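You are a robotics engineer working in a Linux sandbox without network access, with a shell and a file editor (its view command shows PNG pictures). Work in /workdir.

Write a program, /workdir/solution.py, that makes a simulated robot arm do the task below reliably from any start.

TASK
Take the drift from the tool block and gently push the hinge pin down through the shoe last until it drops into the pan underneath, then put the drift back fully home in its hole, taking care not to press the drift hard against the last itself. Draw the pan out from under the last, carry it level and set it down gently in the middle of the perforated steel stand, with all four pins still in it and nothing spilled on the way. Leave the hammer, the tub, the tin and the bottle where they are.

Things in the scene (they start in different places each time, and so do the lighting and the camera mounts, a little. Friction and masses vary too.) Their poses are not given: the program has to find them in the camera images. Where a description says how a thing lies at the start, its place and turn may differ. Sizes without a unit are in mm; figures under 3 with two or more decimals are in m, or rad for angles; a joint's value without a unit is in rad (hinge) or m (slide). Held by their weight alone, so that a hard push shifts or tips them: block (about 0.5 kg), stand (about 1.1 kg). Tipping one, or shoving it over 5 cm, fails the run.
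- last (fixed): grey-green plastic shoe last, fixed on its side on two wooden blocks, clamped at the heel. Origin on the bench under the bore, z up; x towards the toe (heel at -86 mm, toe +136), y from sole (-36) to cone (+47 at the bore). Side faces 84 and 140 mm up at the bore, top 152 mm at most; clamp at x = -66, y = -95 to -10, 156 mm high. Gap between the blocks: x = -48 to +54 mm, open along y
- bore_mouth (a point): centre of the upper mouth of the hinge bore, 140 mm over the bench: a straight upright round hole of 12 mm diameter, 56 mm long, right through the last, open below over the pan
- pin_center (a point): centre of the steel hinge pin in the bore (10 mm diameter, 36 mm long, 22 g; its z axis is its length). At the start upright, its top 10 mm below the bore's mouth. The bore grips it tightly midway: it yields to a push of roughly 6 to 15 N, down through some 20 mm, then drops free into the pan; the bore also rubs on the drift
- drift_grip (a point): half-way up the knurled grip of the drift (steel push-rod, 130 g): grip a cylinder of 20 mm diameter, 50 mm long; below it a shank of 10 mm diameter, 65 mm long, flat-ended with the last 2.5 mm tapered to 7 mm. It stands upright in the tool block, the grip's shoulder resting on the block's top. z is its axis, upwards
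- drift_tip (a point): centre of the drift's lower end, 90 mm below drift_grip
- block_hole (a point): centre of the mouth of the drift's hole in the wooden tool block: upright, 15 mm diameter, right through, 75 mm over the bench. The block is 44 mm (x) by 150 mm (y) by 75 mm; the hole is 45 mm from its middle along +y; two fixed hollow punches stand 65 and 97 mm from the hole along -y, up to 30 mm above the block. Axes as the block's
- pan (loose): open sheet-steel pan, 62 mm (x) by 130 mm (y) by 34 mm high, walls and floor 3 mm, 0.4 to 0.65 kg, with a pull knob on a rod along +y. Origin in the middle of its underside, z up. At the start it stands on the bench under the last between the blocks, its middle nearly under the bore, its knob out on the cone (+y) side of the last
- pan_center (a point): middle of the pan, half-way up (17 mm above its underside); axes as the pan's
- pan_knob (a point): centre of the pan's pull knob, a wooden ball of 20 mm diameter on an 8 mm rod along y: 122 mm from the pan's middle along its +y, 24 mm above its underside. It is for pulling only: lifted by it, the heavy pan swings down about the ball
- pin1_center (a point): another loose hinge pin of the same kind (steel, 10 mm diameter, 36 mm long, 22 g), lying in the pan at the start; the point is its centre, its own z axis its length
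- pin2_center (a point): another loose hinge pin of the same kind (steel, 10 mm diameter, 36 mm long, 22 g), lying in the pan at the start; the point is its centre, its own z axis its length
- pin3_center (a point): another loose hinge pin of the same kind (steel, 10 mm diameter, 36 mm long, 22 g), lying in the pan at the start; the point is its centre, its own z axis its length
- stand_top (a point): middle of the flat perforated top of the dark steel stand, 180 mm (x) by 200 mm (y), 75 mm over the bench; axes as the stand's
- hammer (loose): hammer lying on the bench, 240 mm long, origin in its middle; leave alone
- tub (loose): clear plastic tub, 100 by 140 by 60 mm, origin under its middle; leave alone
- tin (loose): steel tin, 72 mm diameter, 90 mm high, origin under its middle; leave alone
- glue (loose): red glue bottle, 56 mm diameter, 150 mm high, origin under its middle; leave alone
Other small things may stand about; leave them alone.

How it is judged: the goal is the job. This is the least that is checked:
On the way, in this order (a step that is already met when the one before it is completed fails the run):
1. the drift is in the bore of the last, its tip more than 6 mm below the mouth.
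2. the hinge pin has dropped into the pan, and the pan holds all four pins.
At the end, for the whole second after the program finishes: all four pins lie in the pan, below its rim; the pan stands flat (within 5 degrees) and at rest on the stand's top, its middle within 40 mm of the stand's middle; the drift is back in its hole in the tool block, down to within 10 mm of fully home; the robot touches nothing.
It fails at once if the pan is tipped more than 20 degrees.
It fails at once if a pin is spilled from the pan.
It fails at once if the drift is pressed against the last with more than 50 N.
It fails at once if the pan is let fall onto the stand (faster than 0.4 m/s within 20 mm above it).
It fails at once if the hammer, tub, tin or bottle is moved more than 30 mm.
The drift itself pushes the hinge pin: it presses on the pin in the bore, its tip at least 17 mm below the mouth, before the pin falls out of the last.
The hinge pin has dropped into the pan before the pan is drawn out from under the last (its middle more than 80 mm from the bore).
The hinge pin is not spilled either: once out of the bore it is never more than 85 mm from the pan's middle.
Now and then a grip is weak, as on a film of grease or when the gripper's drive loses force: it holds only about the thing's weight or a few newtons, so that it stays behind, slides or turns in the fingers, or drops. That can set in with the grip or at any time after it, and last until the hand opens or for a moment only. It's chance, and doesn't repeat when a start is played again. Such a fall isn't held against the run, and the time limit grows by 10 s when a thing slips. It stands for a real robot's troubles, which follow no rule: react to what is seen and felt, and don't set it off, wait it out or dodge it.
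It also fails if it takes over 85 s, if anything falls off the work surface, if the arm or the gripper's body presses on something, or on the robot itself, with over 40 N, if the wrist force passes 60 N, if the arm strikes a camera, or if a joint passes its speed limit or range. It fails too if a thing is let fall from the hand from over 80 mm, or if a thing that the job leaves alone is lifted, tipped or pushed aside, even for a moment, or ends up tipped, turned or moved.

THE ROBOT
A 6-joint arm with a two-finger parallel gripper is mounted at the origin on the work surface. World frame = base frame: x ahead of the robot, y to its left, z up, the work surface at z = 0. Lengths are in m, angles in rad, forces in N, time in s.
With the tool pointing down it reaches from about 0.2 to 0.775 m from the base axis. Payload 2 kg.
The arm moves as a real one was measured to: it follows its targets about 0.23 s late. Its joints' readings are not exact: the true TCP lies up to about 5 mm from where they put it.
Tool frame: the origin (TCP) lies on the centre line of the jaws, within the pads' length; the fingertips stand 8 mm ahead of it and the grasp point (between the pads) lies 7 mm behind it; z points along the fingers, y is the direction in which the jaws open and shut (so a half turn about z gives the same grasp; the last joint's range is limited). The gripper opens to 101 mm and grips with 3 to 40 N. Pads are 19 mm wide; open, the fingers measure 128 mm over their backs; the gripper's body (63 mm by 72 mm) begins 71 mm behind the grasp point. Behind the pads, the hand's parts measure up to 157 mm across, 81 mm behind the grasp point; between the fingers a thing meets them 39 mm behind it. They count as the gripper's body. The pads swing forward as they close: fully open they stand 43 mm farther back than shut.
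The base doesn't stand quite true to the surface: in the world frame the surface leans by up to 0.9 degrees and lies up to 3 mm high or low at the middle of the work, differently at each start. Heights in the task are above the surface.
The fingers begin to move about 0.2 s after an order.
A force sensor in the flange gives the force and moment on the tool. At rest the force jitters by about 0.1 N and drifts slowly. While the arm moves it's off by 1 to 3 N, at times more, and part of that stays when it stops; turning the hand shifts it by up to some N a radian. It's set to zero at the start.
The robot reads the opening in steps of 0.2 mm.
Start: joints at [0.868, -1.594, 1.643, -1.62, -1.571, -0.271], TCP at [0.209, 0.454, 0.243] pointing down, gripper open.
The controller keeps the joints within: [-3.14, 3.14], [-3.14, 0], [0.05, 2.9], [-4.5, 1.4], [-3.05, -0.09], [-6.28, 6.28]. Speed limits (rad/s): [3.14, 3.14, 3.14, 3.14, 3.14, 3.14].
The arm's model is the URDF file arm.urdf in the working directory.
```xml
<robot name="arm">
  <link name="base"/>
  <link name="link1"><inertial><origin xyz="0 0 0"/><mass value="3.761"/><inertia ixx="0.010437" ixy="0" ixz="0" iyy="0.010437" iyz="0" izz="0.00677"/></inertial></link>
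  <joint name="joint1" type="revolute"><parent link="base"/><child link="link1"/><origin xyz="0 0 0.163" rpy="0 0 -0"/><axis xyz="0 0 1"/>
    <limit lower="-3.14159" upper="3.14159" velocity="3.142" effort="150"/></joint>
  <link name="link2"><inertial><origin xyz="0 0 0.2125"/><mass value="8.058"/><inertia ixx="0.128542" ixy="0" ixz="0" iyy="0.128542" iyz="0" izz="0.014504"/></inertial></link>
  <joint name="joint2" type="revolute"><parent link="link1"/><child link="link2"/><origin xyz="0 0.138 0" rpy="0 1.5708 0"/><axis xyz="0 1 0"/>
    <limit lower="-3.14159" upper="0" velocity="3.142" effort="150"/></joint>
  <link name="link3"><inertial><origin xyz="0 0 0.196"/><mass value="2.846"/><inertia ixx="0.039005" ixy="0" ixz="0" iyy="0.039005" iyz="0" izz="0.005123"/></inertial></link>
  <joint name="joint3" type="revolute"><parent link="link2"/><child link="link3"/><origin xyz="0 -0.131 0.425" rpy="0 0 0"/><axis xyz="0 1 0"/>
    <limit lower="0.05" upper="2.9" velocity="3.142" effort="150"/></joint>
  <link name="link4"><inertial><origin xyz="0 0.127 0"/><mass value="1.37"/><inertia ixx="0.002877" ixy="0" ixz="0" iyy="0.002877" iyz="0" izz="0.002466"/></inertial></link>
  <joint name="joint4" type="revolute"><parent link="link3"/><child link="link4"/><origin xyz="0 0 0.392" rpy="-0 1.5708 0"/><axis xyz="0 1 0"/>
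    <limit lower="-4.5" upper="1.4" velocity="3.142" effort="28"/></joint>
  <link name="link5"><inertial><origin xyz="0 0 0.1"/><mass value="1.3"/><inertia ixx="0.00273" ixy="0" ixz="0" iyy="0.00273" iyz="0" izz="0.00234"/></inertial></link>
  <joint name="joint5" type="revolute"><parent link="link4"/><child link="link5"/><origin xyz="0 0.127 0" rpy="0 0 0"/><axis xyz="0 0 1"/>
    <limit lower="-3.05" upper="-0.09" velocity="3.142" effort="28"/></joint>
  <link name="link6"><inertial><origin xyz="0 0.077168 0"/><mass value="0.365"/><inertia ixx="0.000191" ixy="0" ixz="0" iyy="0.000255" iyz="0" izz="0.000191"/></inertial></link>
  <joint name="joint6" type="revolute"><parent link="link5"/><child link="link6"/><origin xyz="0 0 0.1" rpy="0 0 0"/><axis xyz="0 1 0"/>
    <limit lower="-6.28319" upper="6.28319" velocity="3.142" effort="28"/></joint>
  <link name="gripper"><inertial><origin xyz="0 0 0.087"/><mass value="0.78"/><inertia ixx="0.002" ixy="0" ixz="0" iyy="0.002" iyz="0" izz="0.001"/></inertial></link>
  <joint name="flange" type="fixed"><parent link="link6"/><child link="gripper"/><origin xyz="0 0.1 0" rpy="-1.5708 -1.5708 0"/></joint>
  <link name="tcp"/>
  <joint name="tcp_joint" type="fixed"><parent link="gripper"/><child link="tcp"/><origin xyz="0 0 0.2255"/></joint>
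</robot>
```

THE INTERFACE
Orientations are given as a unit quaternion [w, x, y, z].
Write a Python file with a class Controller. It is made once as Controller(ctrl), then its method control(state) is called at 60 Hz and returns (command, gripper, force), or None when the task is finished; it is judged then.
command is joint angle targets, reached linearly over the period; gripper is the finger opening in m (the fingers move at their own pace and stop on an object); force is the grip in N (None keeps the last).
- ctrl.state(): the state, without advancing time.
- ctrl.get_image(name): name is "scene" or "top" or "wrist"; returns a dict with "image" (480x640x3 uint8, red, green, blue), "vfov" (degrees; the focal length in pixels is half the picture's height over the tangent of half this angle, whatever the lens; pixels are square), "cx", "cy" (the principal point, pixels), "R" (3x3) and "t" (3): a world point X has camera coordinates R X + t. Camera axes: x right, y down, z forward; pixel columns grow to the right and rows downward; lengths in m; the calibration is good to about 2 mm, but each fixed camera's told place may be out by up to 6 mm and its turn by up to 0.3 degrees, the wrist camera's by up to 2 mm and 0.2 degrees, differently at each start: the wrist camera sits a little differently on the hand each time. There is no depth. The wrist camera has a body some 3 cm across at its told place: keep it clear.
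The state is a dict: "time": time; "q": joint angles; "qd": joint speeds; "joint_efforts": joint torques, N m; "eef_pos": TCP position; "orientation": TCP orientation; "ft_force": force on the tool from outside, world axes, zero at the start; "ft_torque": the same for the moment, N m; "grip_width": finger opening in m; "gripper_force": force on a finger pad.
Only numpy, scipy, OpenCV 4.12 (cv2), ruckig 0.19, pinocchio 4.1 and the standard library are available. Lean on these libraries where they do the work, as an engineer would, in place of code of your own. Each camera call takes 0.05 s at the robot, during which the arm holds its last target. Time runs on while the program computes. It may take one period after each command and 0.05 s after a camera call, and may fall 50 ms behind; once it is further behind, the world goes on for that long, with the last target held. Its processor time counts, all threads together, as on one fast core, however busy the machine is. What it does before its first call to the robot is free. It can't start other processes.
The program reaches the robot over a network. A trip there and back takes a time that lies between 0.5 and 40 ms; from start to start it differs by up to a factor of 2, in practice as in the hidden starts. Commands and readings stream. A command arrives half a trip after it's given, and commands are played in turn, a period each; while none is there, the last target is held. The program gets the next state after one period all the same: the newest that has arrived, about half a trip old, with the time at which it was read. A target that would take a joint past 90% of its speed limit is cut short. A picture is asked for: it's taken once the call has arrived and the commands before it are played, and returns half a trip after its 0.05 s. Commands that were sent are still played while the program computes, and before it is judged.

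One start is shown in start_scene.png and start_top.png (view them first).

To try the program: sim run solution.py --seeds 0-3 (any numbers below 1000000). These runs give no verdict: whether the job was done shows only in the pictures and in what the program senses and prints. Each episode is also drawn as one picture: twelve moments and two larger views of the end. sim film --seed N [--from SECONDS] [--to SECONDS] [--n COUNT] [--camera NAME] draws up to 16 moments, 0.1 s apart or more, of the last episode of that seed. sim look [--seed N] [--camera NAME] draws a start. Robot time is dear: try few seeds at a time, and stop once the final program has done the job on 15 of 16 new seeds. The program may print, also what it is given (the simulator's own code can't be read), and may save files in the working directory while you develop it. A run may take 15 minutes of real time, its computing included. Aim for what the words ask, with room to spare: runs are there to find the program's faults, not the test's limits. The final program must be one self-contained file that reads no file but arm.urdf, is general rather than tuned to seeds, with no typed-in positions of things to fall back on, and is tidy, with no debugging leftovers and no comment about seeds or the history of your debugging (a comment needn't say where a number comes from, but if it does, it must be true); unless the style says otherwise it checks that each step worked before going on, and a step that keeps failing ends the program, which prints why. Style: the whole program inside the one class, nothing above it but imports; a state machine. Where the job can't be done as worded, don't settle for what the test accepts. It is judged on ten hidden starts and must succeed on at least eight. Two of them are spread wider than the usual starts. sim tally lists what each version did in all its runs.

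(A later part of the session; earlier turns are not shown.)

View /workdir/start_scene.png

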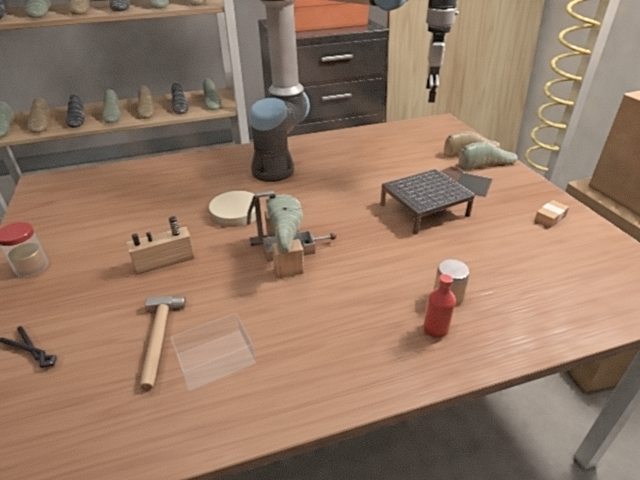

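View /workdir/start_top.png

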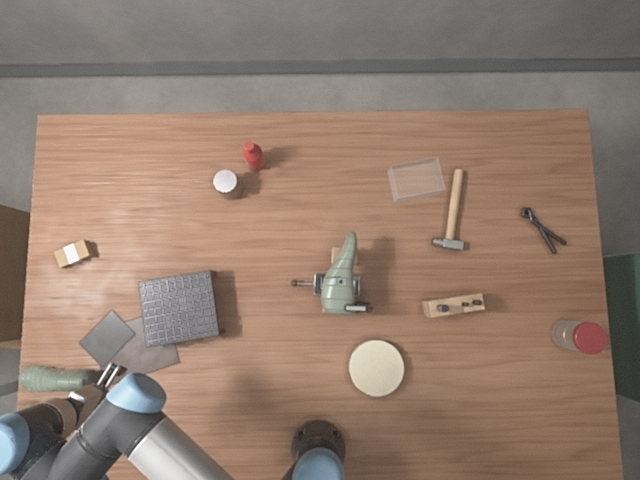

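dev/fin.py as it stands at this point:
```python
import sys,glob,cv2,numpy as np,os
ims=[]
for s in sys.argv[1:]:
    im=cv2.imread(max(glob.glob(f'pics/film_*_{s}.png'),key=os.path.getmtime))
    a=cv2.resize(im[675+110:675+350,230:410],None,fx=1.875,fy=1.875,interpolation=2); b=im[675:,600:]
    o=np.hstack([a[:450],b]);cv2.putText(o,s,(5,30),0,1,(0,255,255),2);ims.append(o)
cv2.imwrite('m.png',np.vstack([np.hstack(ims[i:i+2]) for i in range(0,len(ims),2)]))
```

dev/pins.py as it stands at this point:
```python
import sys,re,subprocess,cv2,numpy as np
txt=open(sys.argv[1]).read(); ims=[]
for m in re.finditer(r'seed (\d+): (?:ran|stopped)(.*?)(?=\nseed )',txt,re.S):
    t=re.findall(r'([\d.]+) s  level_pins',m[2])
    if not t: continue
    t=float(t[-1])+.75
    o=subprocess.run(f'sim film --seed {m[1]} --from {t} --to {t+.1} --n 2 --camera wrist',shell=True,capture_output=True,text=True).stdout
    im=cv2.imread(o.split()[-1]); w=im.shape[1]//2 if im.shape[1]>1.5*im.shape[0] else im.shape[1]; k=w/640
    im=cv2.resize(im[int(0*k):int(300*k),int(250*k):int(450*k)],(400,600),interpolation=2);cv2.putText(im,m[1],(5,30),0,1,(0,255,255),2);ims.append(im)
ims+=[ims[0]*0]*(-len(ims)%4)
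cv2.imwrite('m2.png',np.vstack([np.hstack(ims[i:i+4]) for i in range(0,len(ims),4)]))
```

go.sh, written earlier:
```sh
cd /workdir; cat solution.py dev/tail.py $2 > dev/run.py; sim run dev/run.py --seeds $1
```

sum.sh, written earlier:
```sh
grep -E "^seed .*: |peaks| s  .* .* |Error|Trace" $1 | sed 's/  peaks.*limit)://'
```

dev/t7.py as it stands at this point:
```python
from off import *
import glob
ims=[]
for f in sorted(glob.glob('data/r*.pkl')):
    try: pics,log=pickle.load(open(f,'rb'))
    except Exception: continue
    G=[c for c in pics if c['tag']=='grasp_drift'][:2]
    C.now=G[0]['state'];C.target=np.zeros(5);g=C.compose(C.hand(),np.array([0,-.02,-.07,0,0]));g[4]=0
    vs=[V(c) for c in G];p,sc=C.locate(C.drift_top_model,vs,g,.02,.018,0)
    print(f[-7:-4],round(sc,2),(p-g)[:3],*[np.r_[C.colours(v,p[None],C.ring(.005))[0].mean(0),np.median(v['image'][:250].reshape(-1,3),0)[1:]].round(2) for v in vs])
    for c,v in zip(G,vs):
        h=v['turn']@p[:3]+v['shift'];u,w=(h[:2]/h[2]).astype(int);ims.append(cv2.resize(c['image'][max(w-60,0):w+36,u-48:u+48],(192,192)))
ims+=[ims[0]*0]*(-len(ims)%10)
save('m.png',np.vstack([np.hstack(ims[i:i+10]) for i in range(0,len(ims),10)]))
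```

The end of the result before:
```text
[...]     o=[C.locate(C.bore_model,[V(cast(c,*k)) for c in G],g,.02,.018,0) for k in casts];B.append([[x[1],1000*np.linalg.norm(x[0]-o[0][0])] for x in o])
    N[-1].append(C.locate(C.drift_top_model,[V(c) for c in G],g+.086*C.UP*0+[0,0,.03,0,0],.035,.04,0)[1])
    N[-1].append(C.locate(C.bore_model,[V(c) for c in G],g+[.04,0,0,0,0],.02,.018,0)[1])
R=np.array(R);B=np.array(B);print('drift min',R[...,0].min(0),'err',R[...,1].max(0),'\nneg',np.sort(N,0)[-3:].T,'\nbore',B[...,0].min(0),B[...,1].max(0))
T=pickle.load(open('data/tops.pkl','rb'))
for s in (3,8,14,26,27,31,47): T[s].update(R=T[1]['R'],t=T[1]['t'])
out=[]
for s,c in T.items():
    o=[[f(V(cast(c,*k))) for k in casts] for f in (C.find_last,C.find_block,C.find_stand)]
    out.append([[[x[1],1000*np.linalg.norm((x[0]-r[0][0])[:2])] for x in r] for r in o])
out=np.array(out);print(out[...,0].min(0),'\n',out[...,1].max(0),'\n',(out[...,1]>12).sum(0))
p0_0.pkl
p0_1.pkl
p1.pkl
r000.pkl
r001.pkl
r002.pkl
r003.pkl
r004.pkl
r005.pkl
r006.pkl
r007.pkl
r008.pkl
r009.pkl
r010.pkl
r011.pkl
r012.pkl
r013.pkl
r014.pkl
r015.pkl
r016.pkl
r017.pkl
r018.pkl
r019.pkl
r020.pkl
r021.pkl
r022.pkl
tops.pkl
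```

```bash
cd /workdir; bash dev/go.sh 120 | sed -n '/level_pins/,$p;/data\/r/p';  bash dev/go.sh 114 | sed -n '/level_pins/,$p;/data\/r/p'; cat dev/off.py
```

```text
    data/r023.pkl
     38.5 s  level_pins
     42.1 s  grasp_pan
         pan held [-0.0009 -0.0045 -0.0056  0.003   0.0003] 0.0 [-0.1171 -0.0671 -6.2703]
     45.1 s  carry_pan
         pan held [-0.0009 -0.0045 -0.0056  0.003   0.0003] 0.0 [ 0.3434 -0.4739 -6.1891]
         pan held [-0.0009 -0.0045 -0.0056  0.003   0.0003] 0.0 [ 0.0233 -0.6237 -6.2118]
     49.1 s  set_down
         press stop 51.5 0.0574 0.0741 [-1.3248 -0.2262  8.2083]
     51.8 s  measure_pan
         locate pan_model [0.5818 0.3645 0.0679 0.0688 0.    ] d [-0.0003 -0.     -0.0039 -0.0036] 0.69
     54.0 s  done: the pan stands 0 mm from the middle of the stand
seed 120 drawn, picture: /workdir/pics/film_50_120.png
1 run
    data/r024.pkl
     39.0 s  level_pins
     42.6 s  grasp_pan
         pan held [-0.0001 -0.0049 -0.0053  0.0002  0.0003] 0.0 [ 0.388   0.2374 -6.0615]
     45.5 s  carry_pan
         pan held [-0.0001 -0.0049 -0.0053  0.0002  0.0003] 0.0 [ 0.2081 -0.5518 -5.9898]
         pan held [-0.0001 -0.0049 -0.0053  0.0002  0.0003] 0.0 [ 0.5894  0.554  -5.4305]
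     49.1 s  set_down
         press stop 52.0 0.0607 0.073 [-2.1278 -0.7368  9.0384]
     52.4 s  measure_pan
         locate pan_model [0.3883 0.3365 0.0674 0.1056 0.    ] d [-0.      0.     -0.0079  0.0014] 0.66
     54.6 s  done: the pan stands 0 mm from the middle of the stand
seed 114 drawn, picture: /workdir/pics/film_51_114.png
1 run
import sys,time;sys.path[:0]=['dev','.']
from u import *
import solution
np.set_printoptions(precision=4,suppress=True,linewidth=200)
class Fake:
    def get_image(s,n): return s.c
fk=Fake(); C=solution.Controller(fk)
def V(c,frame=np.zeros(5)):
    fk.c=dict(c,R=np.array(c['R']),t=np.array(c['t'])); return C.picture('x',frame)
def dr(im,v,pose,pts,col=(0,255,0),closed=True):
    h=C.placed(np.array(pose)[None],pts)[0]@v['turn'].T+v['shift']; cv2.polylines(im,[np.int32(h[:,:2]/h[:,2:]*16)],closed,col,1,cv2.LINE_AA,4)
rect=lambda x,y,z=0:np.array([[x,y,z],[-x,y,z],[-x,-y,z],[x,-y,z]])
```

```bash
cd /workdir; md5sum solution.py; sim run solution.py --seeds 122-125 > v5.txt; bash dev/sum.sh v5.txt; python3 dev/fin.py 122 123 124 125; python3 dev/pins.py v5.txt
```

```text
cd618f2d905af3d37693bb99a8b9a516  solution.py
seed 122: ran (55.25 s, 0.74 s of it while the program computed)
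 {'wrist_N': 10.36, 'joint_speed': 0.4}
     18.1 s  the drift is 47 mm deep, pushed with up to 8 N
     53.8 s  done: the pan stands 0 mm from the middle of the stand
seed 123: ran (54.33 s, 0.63 s of it while the program computed)
 {'wrist_N': 8.51, 'joint_speed': 0.42}
     17.7 s  the drift is 48 mm deep, pushed with up to 6 N
     52.9 s  done: the pan stands 1 mm from the middle of the stand
seed 124: ran (56.79 s, 0.58 s of it while the program computed)
 {'wrist_N': 8.66, 'joint_speed': 0.44}
     18.1 s  the drift is 48 mm deep, pushed with up to 7 N
     55.4 s  done: the pan stands 0 mm from the middle of the stand
seed 125: ran (54.39 s, 0.68 s of it while the program computed)
 {'wrist_N': 8.77, 'joint_speed': 0.44}
     17.5 s  the drift is 48 mm deep, pushed with up to 7 N
     53.0 s  done: the pan stands 1 mm from the middle of the stand
seed 122 drawn, picture: /workdir/pics/film_55_122.png
seed 123 drawn, picture: /workdir/pics/film_55_123.png
seed 124 drawn, picture: /workdir/pics/film_55_124.png
seed 125 drawn, picture: /workdir/pics/film_55_125.png
```

View /workdir/m.png

View /workdir/m2.png

```bash
cd /workdir; sim tally | tail -60; cat dev/pins.py
```

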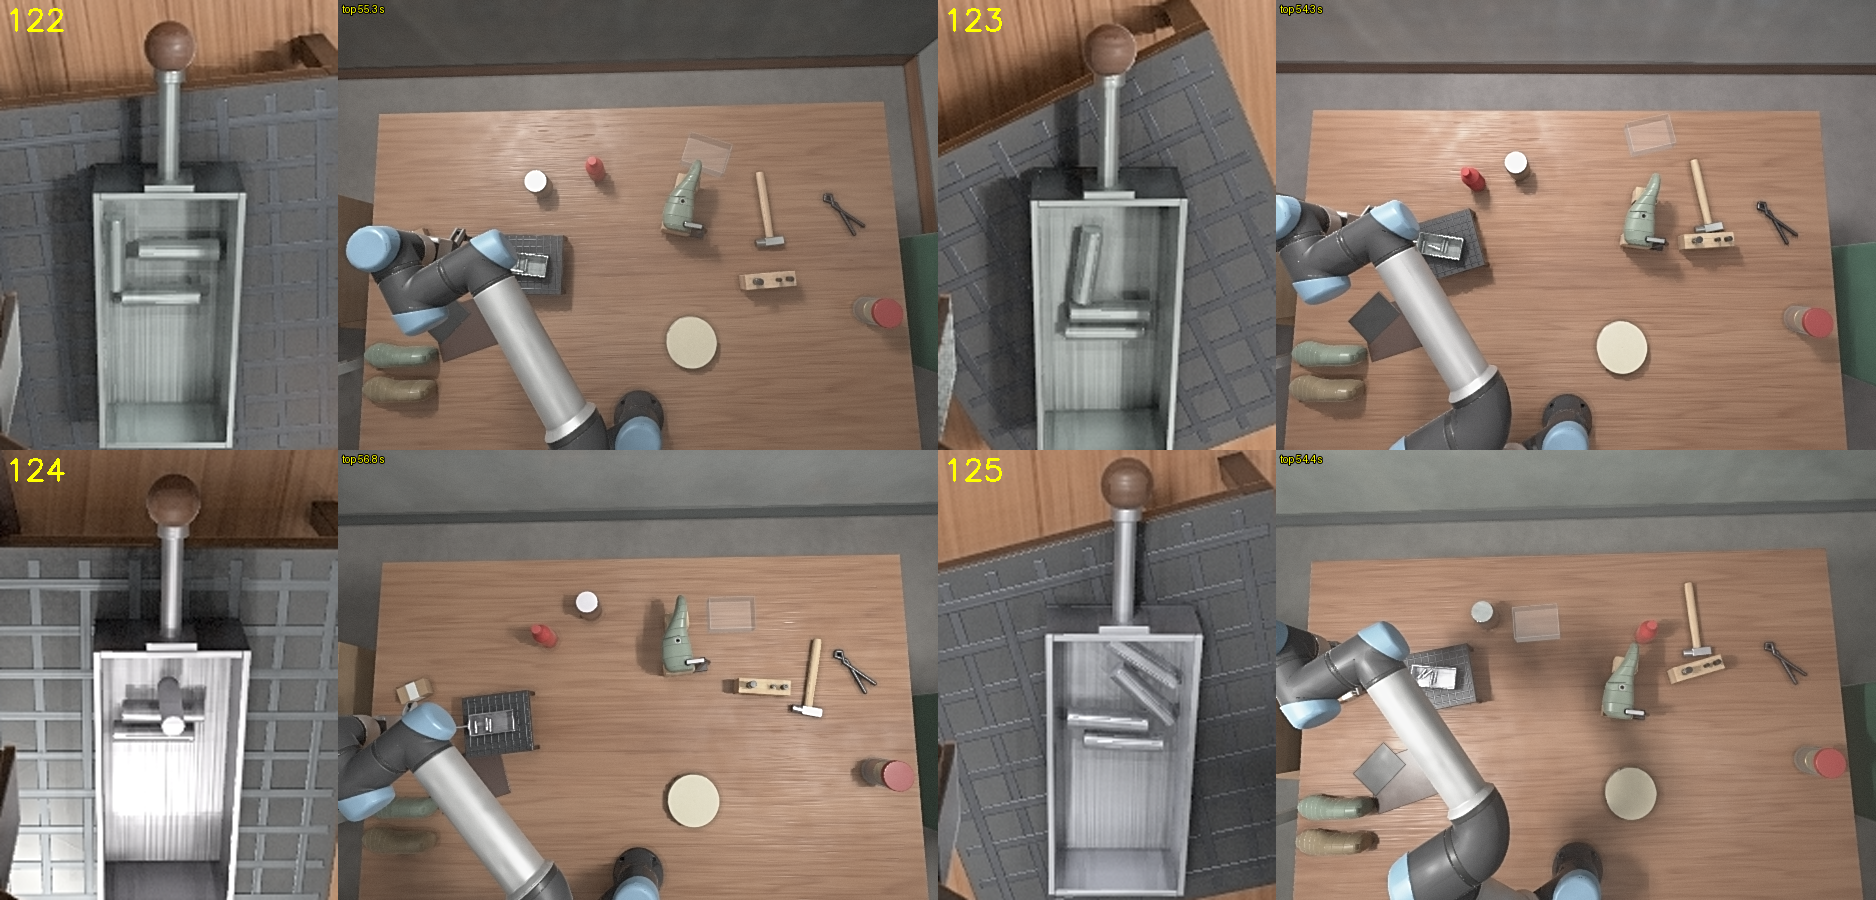

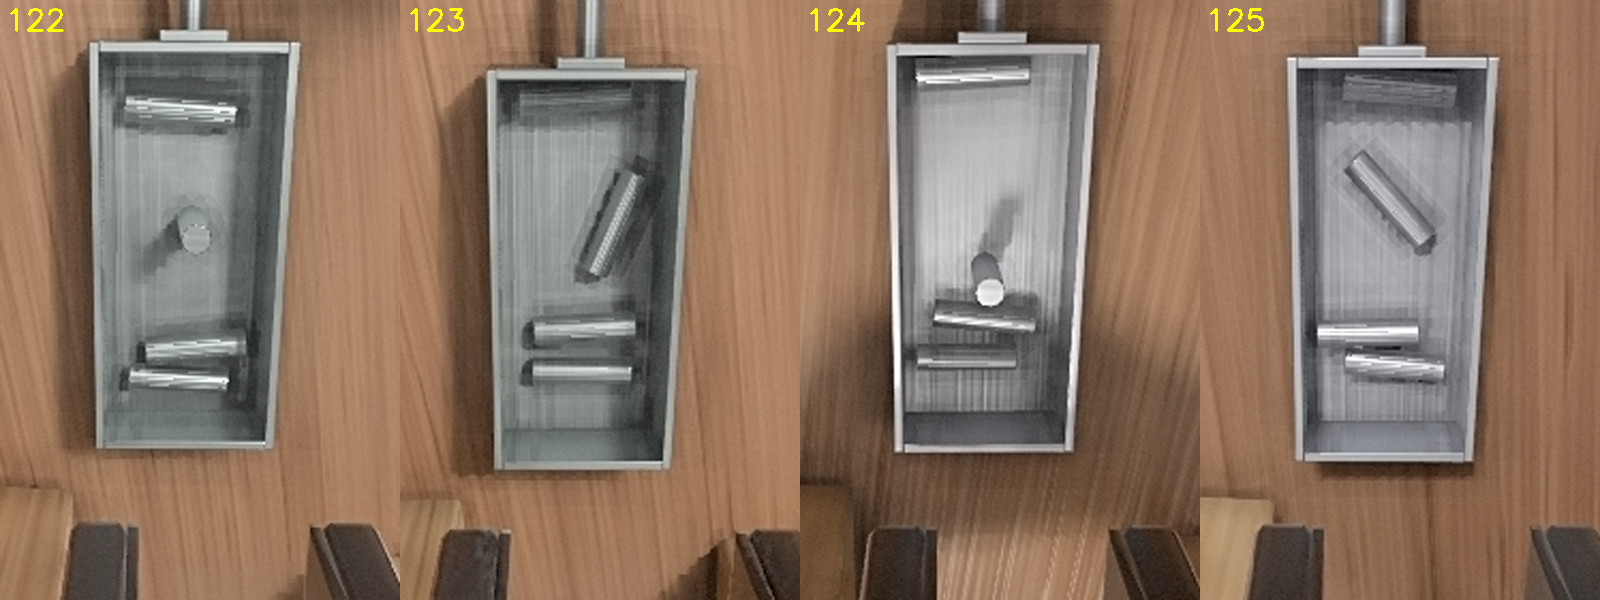

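```text
versions 1-11: 18 runs
version 12, dev/f_11.py: 1 runs, on seeds 11; peak wrist force 13 N, highest fall 90 mm, largest shift of a thing to be left alone 0 mm
version 13, dev/f_12.py: 1 runs, on seeds 12; peak wrist force 12 N, highest fall 39 mm, largest shift of a thing to be left alone 0 mm
version 14, dev/f_13.py: 1 runs, on seeds 13; peak wrist force 15 N, highest fall 47 mm, largest shift of a thing to be left alone 0 mm
version 15, dev/f_15.py: 1 runs, on seeds 15; peak wrist force 54 N, highest fall 44 mm, largest shift of a thing to be left alone 0 mm
version 16, dev/f_15.py: 1 runs, on seeds 15; peak wrist force 12 N, highest fall 59 mm, largest shift of a thing to be left alone 0 mm
version 17, dev/f_16.py: 1 runs, on seeds 16; peak wrist force 10 N, highest fall 83 mm, largest shift of a thing to be left alone 0 mm
version 18, solution.py: 10 runs, on seeds 100-109; peak wrist force 10 N, highest fall 55 mm, largest shift of a thing to be left alone 1 mm
version 19, dev/run.py: 1 runs, on seeds 106; peak wrist force 2 N, highest fall 0 mm, largest shift of a thing to be left alone 0 mm
version 20, dev/f_106.py: 1 runs, on seeds 106; peak wrist force 62 N, highest fall 93 mm, largest shift of a thing to be left alone 5 mm
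version 21, dev/f_106.py: 1 runs, on seeds 106; peak wrist force 22 N, highest fall 139 mm, largest shift of a thing to be left alone 0 mm
version 22, solution.py as it stands: 16 runs, on seeds 110-125; peak wrist force 20 N, highest fall 56 mm, largest shift of a thing to be left alone 0 mm
version 23, dev/run.py: 2 runs, on seeds 114,120; peak wrist force 12 N, highest fall 48 mm, largest shift of a thing to be left alone 0 mm
import sys,re,subprocess,cv2,numpy as np
txt=open(sys.argv[1]).read(); ims=[]
for m in re.finditer(r'seed (\d+): (?:ran|stopped)(.*?)(?=\nseed )',txt,re.S):
    t=re.findall(r'([\d.]+) s  level_pins',m[2])
    if not t: continue
    t=float(t[-1])+.75
    o=subprocess.run(f'sim film --seed {m[1]} --from {t} --to {t+.1} --n 2 --camera wrist',shell=True,capture_output=True,text=True).stdout
    im=cv2.imread(o.split()[-1]); w=im.shape[1]//2 if im.shape[1]>1.5*im.shape[0] else im.shape[1]; k=w/640
    im=cv2.resize(im[int(0*k):int(300*k),int(250*k):int(450*k)],(400,600),interpolation=2);cv2.putText(im,m[1],(5,30),0,1,(0,255,255),2);ims.append(im)
ims+=[ims[0]*0]*(-len(ims)%4)
cv2.imwrite('m2.png',np.vstack([np.hstack(ims[i:i+4]) for i in range(0,len(ims),4)]))
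```

```bash
cd /workdir; sed -n '/seed 124: /,/seed 125: /p' v5.txt | tail -9; sim film --seed 124 --from 40 --to 46 --n 16 --camera wrist;  sim film --seed 124 --from 46 --to 56.5 --n 16 --camera wrist
```

```text
     31.5 s  draw_pan
     37.6 s  measure_pan
     39.6 s  level_pins
     43.2 s  grasp_pan
     46.6 s  carry_pan
     51.3 s  set_down
     53.2 s  measure_pan
     55.4 s  done: the pan stands 0 mm from the middle of the stand
seed 125: ran (54.39 s, 0.68 s of it while the program computed)
picture: /workdir/pics/part_31_124.png
picture: /workdir/pics/part_32_124.png
```

View /workdir/pics/part_31_124.png

View /workdir/pics/part_32_124.png

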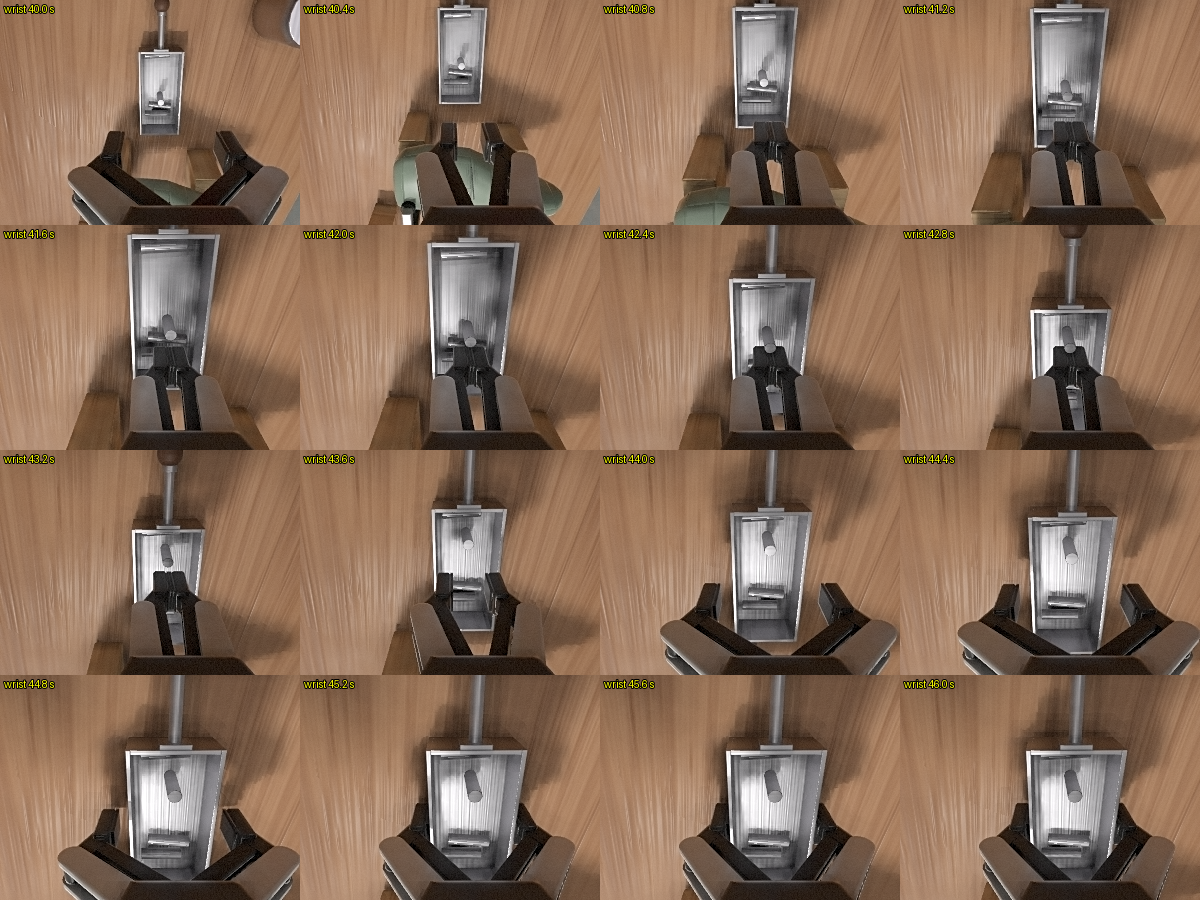

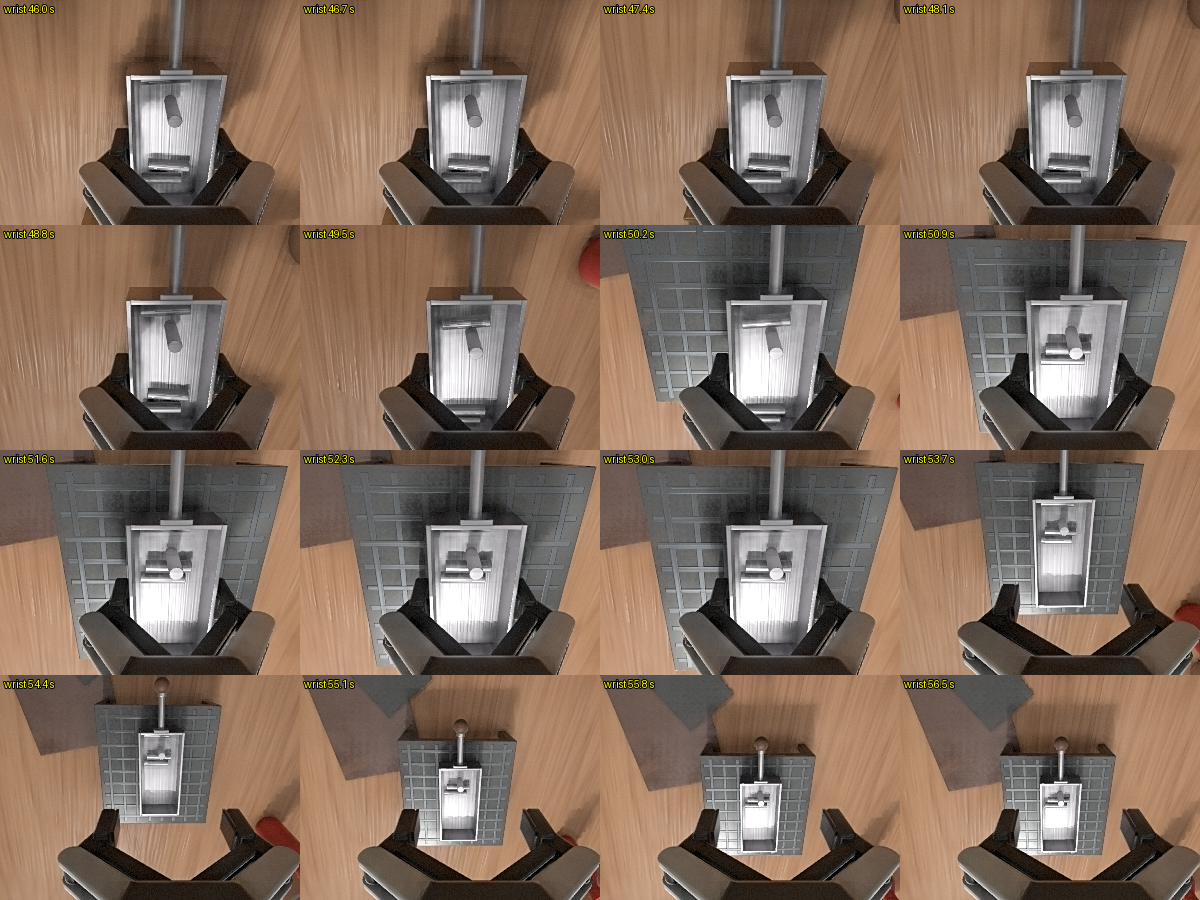

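```bash
cd /workdir; cp solution.py dev/v22.py; ls v*.txt; mkdir -p data/fr; cat > dev/grab.py <<'E'
import sys,re,subprocess,cv2,glob
for f in sorted(glob.glob('v[0-9].txt')):
    txt=open(f).read()
    for m in re.finditer(r'seed (\d+): (?:ran|stopped)(.*?)(?=\nseed )',txt,re.S):
        t=re.findall(r'([\d.]+) s  level_pins',m[2])
        if not t or m[1] in('106',): continue
        g=float(re.findall(r'([\d.]+) s  grasp_pan',m[2])[0]); e=float(re.findall(r'([\d.]+) s  measure_pan',m[2])[-1])
        for name,t0 in (('a',float(t[0])-.1),('b',float(t[0])+.85),('c',g+.8),('d',e+.45)):
            o=subprocess.run(f'sim film --seed {m[1]} --from {t0} --to {t0+.1} --n 2 --camera wrist',shell=True,capture_output=True,text=True).stdout
            im=cv2.imread(o.split()[-1]); cv2.imwrite(f'data/fr/{m[1]}{name}.png',im)
        print(m[1],im.shape,flush=True)
E
time python3 dev/grab.py
```

```bash
cd /workdir; cat > dev/p2.py <<'E'
from off import *
import glob
ims=[]
for f in sorted(glob.glob('data/r*.pkl')):
    try: pics,log=pickle.load(open(f,'rb'))
    except Exception: continue
    G=[c for c in pics if c['tag']=='measure_pan']
    if len(G)<5: continue
    for c in (G[2],G[-1]):
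        im=c['image'][130:370,260:440,::-1].copy(); cv2.putText(im,f[6:9],(2,15),0,.5,(0,255,255)); ims.append(im)
ims+=[ims[0]*0]*(-len(ims)%10)
cv2.imwrite('m.png',np.vstack([np.hstack(ims[i:i+10]) for i in range(0,len(ims),10)]))
c=G[-1];C.now=c['state'];v=V(c,C.hand());print(v['eye'],v['turn'],c['vfov'])
E
python3 dev/p2.py
```

```text
v1.txt
v2.txt
v3.txt
v4.txt
v5.txt
100 (450, 1200, 3)
101 (450, 1200, 3)
102 (450, 1200, 3)
103 (450, 1200, 3)
104 (450, 1200, 3)
105 (450, 1200, 3)
107 (450, 1200, 3)
108 (450, 1200, 3)
109 (450, 1200, 3)
110 (450, 1200, 3)
111 (450, 1200, 3)
112 (450, 1200, 3)
113 (450, 1200, 3)
114 (450, 1200, 3)
115 (450, 1200, 3)
116 (450, 1200, 3)
117 (450, 1200, 3)
118 (450, 1200, 3)
119 (450, 1200, 3)
120 (450, 1200, 3)
121 (450, 1200, 3)
122 (450, 1200, 3)
123 (450, 1200, 3)
124 (450, 1200, 3)
125 (450, 1200, 3)

real	4m33.382s
user	0m12.681s
sys	0m2.021s
```

```text
[-0.0163  0.0983  0.1641] [[ 505.7912 -137.5277 -292.0297]
 [   0.4047 -555.8242    5.9327]
 [   0.0014   -0.4263   -0.9046]] 50.80974281587725
```

View /workdir/m.png

```bash
cd /workdir; python3 - <<'E'
import cv2,numpy as np
rows=[]
for k in 'abcd':
    rows.append(np.hstack([cv2.imread(f'data/fr/{s}{k}.png')[0:400,220:420] for s in (102,111,112,119,120,122,124,113,121)]))
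cv2.imwrite('m2.png',np.vstack(rows))
E
```

View /workdir/m2.png

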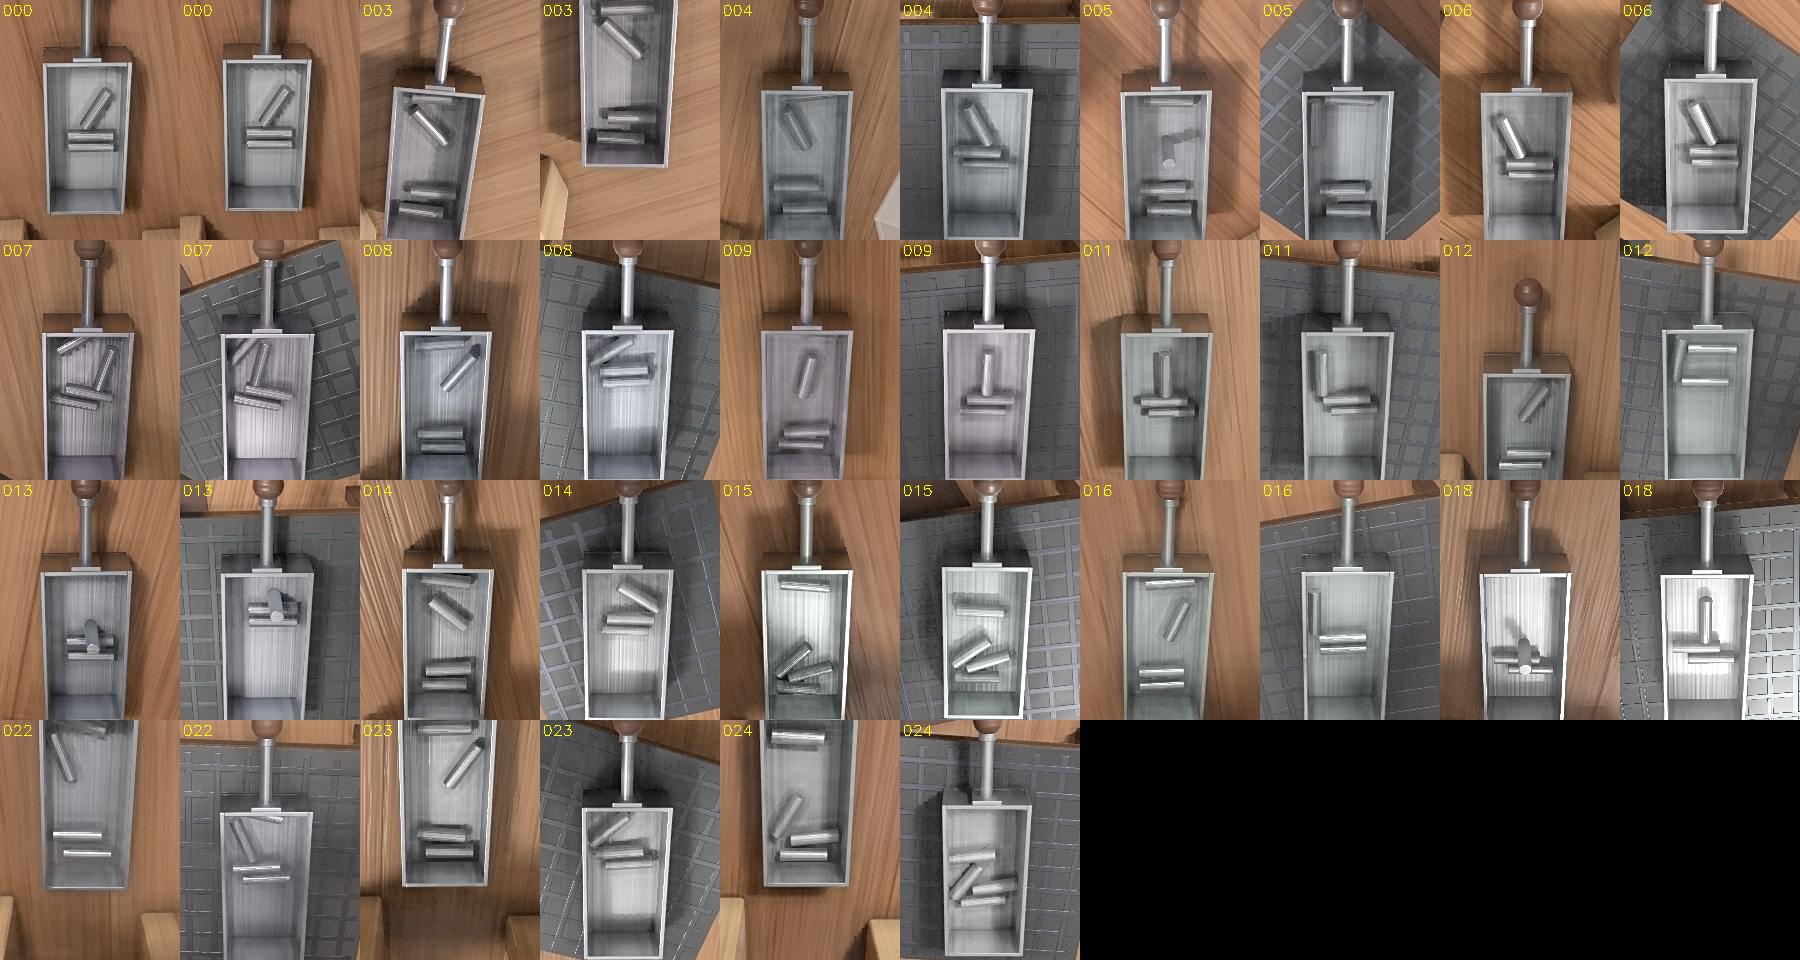

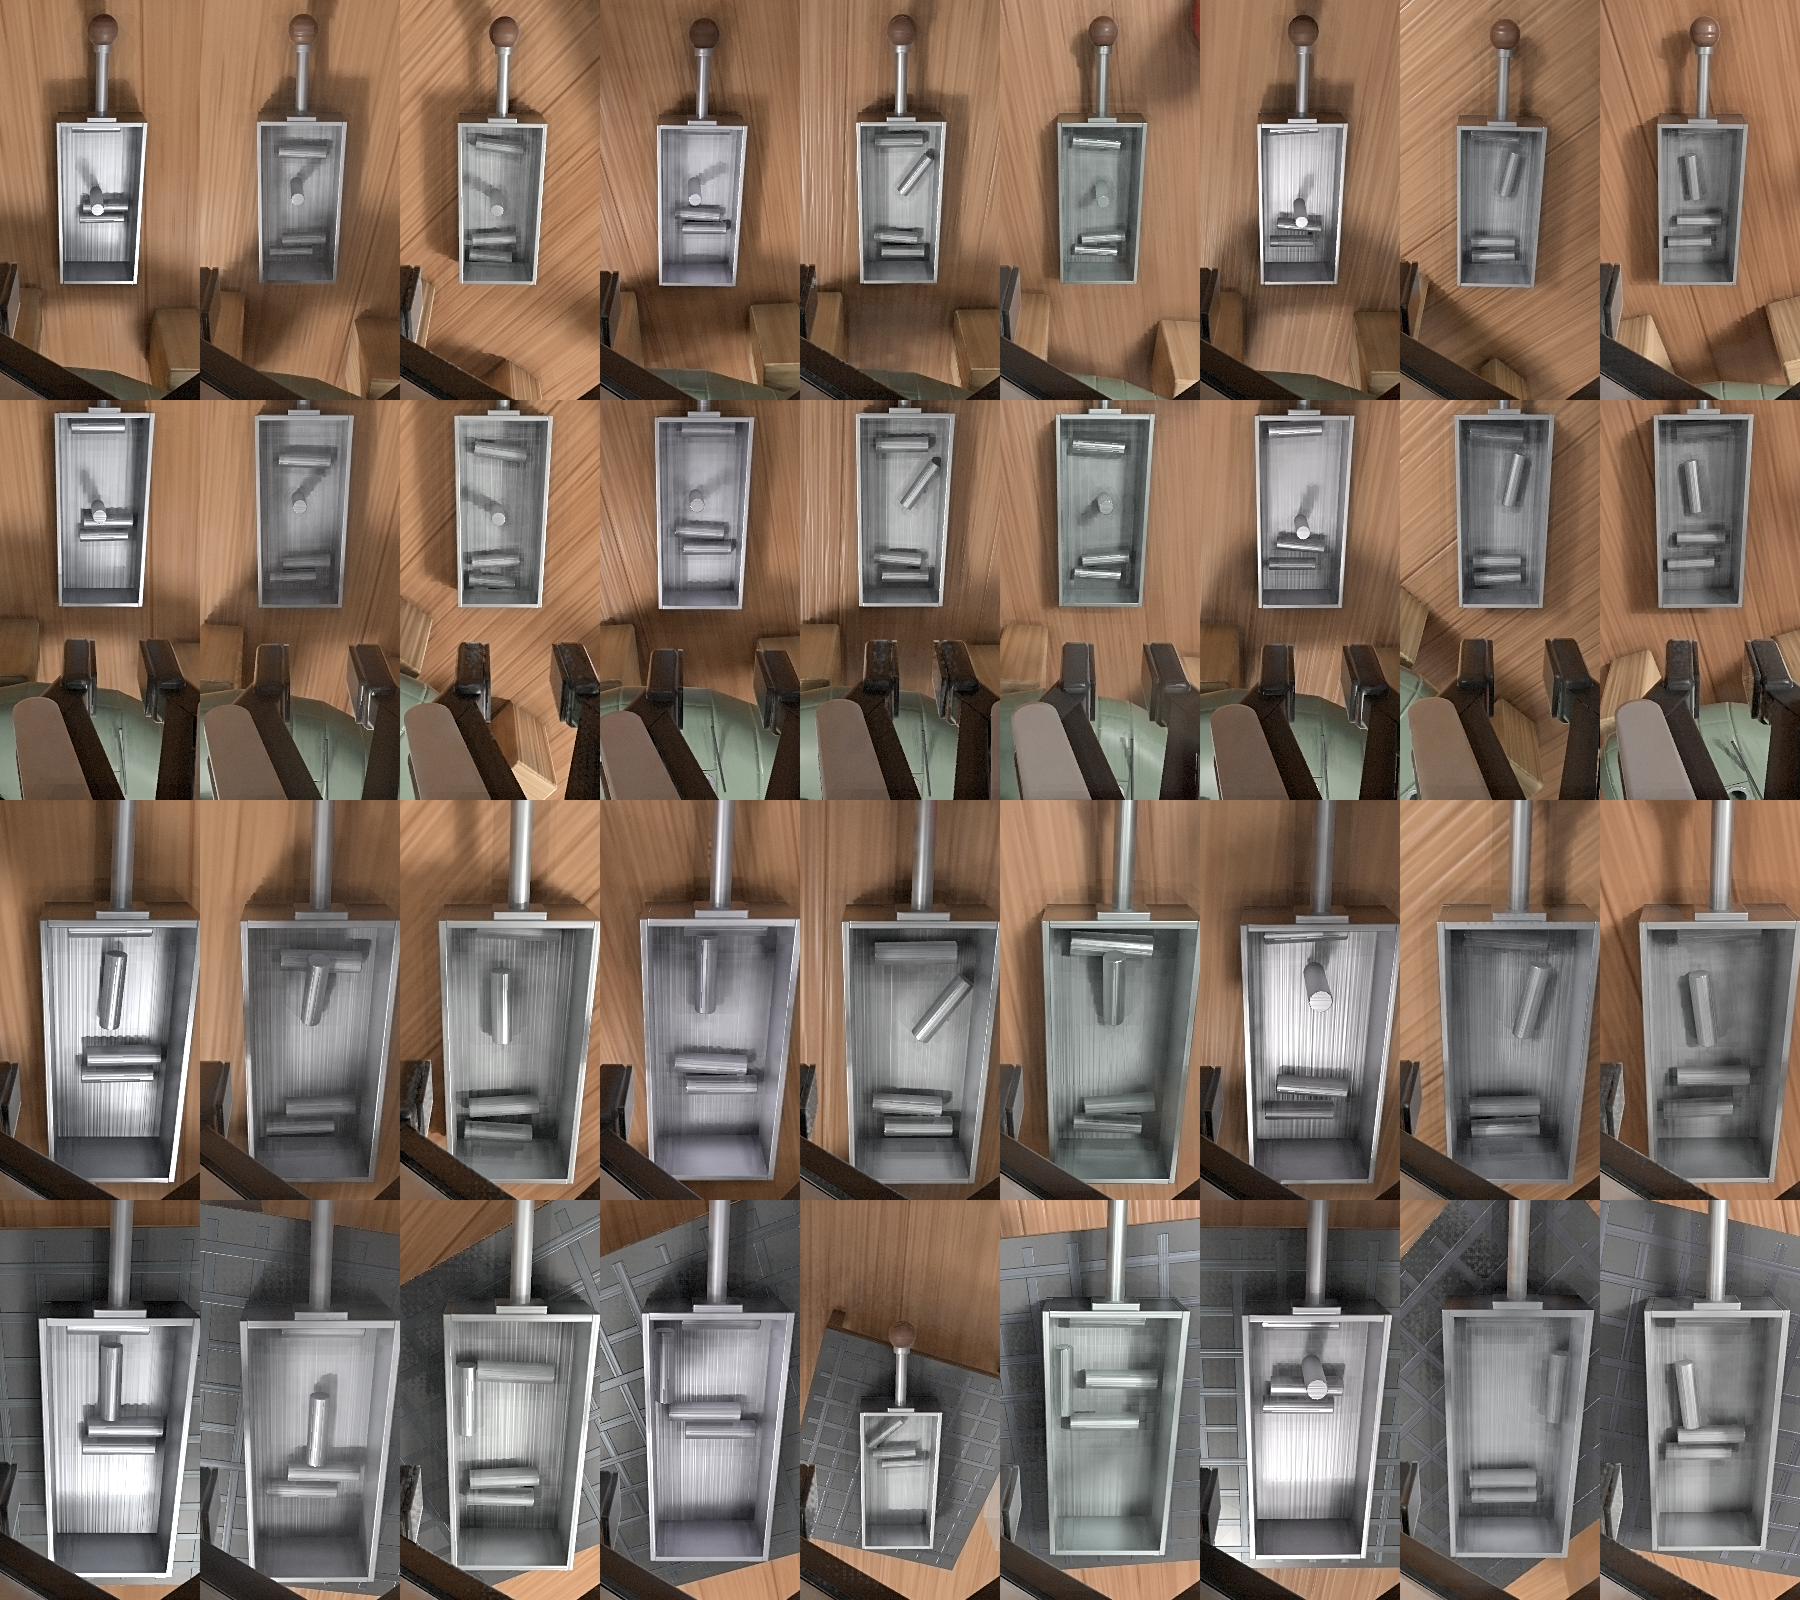

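```bash
cd /workdir; cat > dev/set.py <<'E'
from off import *
import glob
S=[]
for f in sorted(glob.glob('data/r*.pkl')):
    try: pics,log=pickle.load(open(f,'rb'))
    except Exception: continue
    G=[c for c in pics if c['tag']=='measure_pan']
    if len(G)<5: continue
    for k,cs in (('p',G[1:3]),('q',G[-2:])):
        vs=[V(c) for c in cs];C.now=cs[1]['state'];C.target=np.zeros(5);h=C.hand()
        best=max((C.locate(C.pan_model,vs,C.compose(h,np.array([0,-y,-.18,0,0]))*[1,1,1,1,0],.04,.015,.3) for y in (.035,.105)),key=lambda r:r[1])
        S.append((f[6:9]+k,[V(c,best[0]) for c in cs],best[1],[c['image'] for c in cs]))
ref=G[-1];C.now=ref['state'];H=C.hand()
for f in sorted(glob.glob('data/fr/*.png')):
    im=cv2.resize(cv2.imread(f)[:,:600,::-1],(640,480),interpolation=cv2.INTER_CUBIC); c=dict(ref,image=im); v=V(c,H)
    y0,z0={'a':(-.105,-.18),'b':(.03,-.15),'c':(0,-.05),'d':(0,-.03)}[f[-5]]
    if f[-5]=='a': y0=-.035
    p,sc=max((C.search(lambda p:C.pan_model(v,p),np.array([0,y0,z,0,0]),[.006,.045,0,.04,0],.0015) for z in z0+np.arange(-.048,.03,.006)),key=lambda r:r[1])
    p,sc=C.search(lambda p:C.pan_model(v,p),p,[.001,.002,.004,.02,0],.001)
    S.append((f[8:12],[V(c,C.compose(H,p))],sc,[im])); print(f[8:12],p[:3].round(3),round(sc,2),end='; ')
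pickle.dump(S,open('data/upright.pkl','wb'))
E
time python3 dev/set.py; grep -l r013 *.txt dev/*.txt 2>/dev/null; ls -la --time-style=full-iso data/r01[2-4].pkl dev/f_1*.py
```

```text
100a [-0.003 -0.046 -0.189] 0.8; 100b [-0.003  0.022 -0.186] 0.76; 100c [-0.002 -0.01  -0.047] 0.67; 100d [-0.003 -0.011 -0.068] 0.53; 101a [-0.004 -0.046 -0.189] 0.88; 101b [-0.004  0.022 -0.186] 0.79; 101c [-0.002 -0.011 -0.048] 0.75; 101d [-0.003 -0.011 -0.057] 0.61; 102a [-0.004 -0.045 -0.187] 0.89; 102b [-0.003  0.023 -0.186] 0.82; 102c [-0.002 -0.01  -0.046] 0.75; 102d [-0.003  0.022 -0.048] 0.5; 103a [-0.004 -0.046 -0.189] 0.82; 103b [-0.004  0.021 -0.186] 0.77; 103c [-0.002 -0.01  -0.046] 0.69; 103d [-0.001 -0.01  -0.046] 0.53; 104a [-0.004 -0.047 -0.189] 0.86; 104b [-0.004  0.019 -0.188] 0.75; 104c [-0.002 -0.01  -0.047] 0.71; 104d [-0.003 -0.011 -0.063] 0.52; 105a [-0.004 -0.047 -0.191] 0.81; 105b [-0.004  0.021 -0.189] 0.78; 105c [-0.002 -0.009 -0.046] 0.66; 105d [-0.    -0.01  -0.041] 0.52; 107a [-0.004 -0.046 -0.189] 0.92; 107b [-0.004  0.023 -0.186] 0.83; 107c [-0.002 -0.01  -0.045] 0.71; 107d [-0.002 -0.01  -0.058] 0.65; 108a [-0.004 -0.047 -0.189] 0.8; 108b [-0.003  0.023 -0.186] 0.73; 108c [-0.002 -0.01  -0.047] 0.61; 108d [-0.003 -0.011 -0.066] 0.53; 109a [-0.004 -0.046 -0.19 ] 0.85; 109b [-0.003  0.021 -0.188] 0.79; 109c [-0.002 -0.01  -0.047] 0.67; 109d [-0.001 -0.011 -0.071] 0.58; 110a [-0.004 -0.045 -0.188] 0.88; 110b [-0.004  0.022 -0.186] 0.81; 110c [-0.002 -0.011 -0.048] 0.78; 110d [-0.003 -0.011 -0.072] 0.5; 111a [-0.004 -0.045 -0.189] 0.79; 111b [-0.004  0.022 -0.186] 0.75; 111c [-0.002 -0.01  -0.047] 0.68; 111d [-0.002 -0.01  -0.047] 0.51; 112a [-0.003 -0.047 -0.191] 0.88; 112b [-0.004  0.021 -0.188] 0.82; 112c [-0.003 -0.01  -0.046] 0.71; 112d [-0.001 -0.01  -0.055] 0.68; 113a [-0.005 -0.048 -0.188] 0.86; 113b [-0.003  0.022 -0.186] 0.77; 113c [-0.003 -0.01  -0.045] 0.67; 113d [-0.002 -0.009 -0.064] 0.61; 114a [-0.003 -0.05  -0.189] 0.81; 114b [-0.004  0.019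 -0.186] 0.77; 114c [-0.001 -0.011 -0.049] 0.64; 114d [-0.003 -0.012 -0.059] 0.51; 115a [-0.003 -0.047 -0.191] 0.85; 115b [-0.003  0.023 -0.186] 0.78; 115c [-0.001 -0.01  -0.046] 0.68; 115d [-0.002 -0.01  -0.051] 0.57; 116a [-0.004 -0.046 -0.189] 0.86; 116b [-0.003  0.019 -0.188] 0.78; 116c [-0.002 -0.011 -0.046] 0.67; 116d [-0.003 -0.011 -0.045] 0.58; 117a [-0.004 -0.048 -0.187] 0.87; 117b [-0.004  0.019 -0.186] 0.8; 117c [-0.002 -0.009 -0.045] 0.71; 117d [-0.003 -0.01  -0.061] 0.57; 118a [-0.004 -0.047 -0.189] 0.88; 118b [-0.003  0.023 -0.186] 0.79; 118c [-0.002 -0.009 -0.046] 0.72; 118d [-0.003 -0.009 -0.06 ] 0.53; 119a [-0.004 -0.048 -0.189] 0.89; 119b [-0.003  0.02  -0.186] 0.84; 119c [-0.002 -0.009 -0.048] 0.73; 119d [-0.002 -0.011 -0.062] 0.67; 120a [-0.004 -0.046 -0.189] 0.85; 120b [-0.003  0.023 -0.186] 0.81; 120c [-0.002 -0.01  -0.046] 0.69; 120d [-0.006 -0.025 -0.044] 0.3; 121a [-0.004 -0.046 -0.188] 0.82; 121b [-0.004  0.023 -0.185] 0.78; 121c [-0.002 -0.01  -0.047] 0.69; 121d [-0.002 -0.012 -0.072] 0.53; 122a [-0.004 -0.047 -0.191] 0.81; 122b [-0.003  0.022 -0.189] 0.77; 122c [-0.002 -0.009 -0.046] 0.67; 122d [-0.003 -0.011 -0.068] 0.57; 123a [-0.004 -0.049 -0.19 ] 0.83; 123b [-0.004  0.02  -0.188] 0.77; 123c [-0.002 -0.01  -0.046] 0.67; 123d [-0.002 -0.01  -0.049] 0.52; 124a [-0.003 -0.046 -0.188] 0.9; 124b [-0.004  0.022 -0.187] 0.79; 124c [-0.002 -0.012 -0.047] 0.71; 124d [-0.003 -0.013 -0.067] 0.53; 125a [-0.004 -0.047 -0.189] 0.86; 125b [-0.003  0.022 -0.186] 0.8; 125c [-0.001 -0.009 -0.046] 0.7; 125d [-0.002 -0.011 -0.068] 0.55; -rw-r--r-- 1 agent agent 29106487 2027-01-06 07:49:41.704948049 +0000 data/r012.pkl
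-rw-r--r-- 1 agent agent 30951679 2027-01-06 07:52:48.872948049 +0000 data/r013.pkl
-rw-r--r-- 1 agent agent 36641299 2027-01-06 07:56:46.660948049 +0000 data/r014.pkl
-rw-r--r-- 1 agent agent    53103 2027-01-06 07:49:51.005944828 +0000 dev/f_10.py
-rw-r--r-- 1 agent agent    57514 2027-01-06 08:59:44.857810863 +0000 dev/f_106.py
-rw-r--r-- 1 agent agent    53104 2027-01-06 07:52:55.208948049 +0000 dev/f_11.py
-rw-r--r-- 1 agent agent    53834 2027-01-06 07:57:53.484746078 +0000 dev/f_12.py
-rw-r--r-- 1 agent agent    53834 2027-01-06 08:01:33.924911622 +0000 dev/f_13.py
-rw-r--r-- 1 agent agent    55420 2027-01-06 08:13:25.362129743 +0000 dev/f_15.py
-rw-r--r-- 1 agent agent    55420 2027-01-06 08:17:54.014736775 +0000 dev/f_16.py

real	2m25.141s
user	1m55.237s
sys	0m30.184s
```

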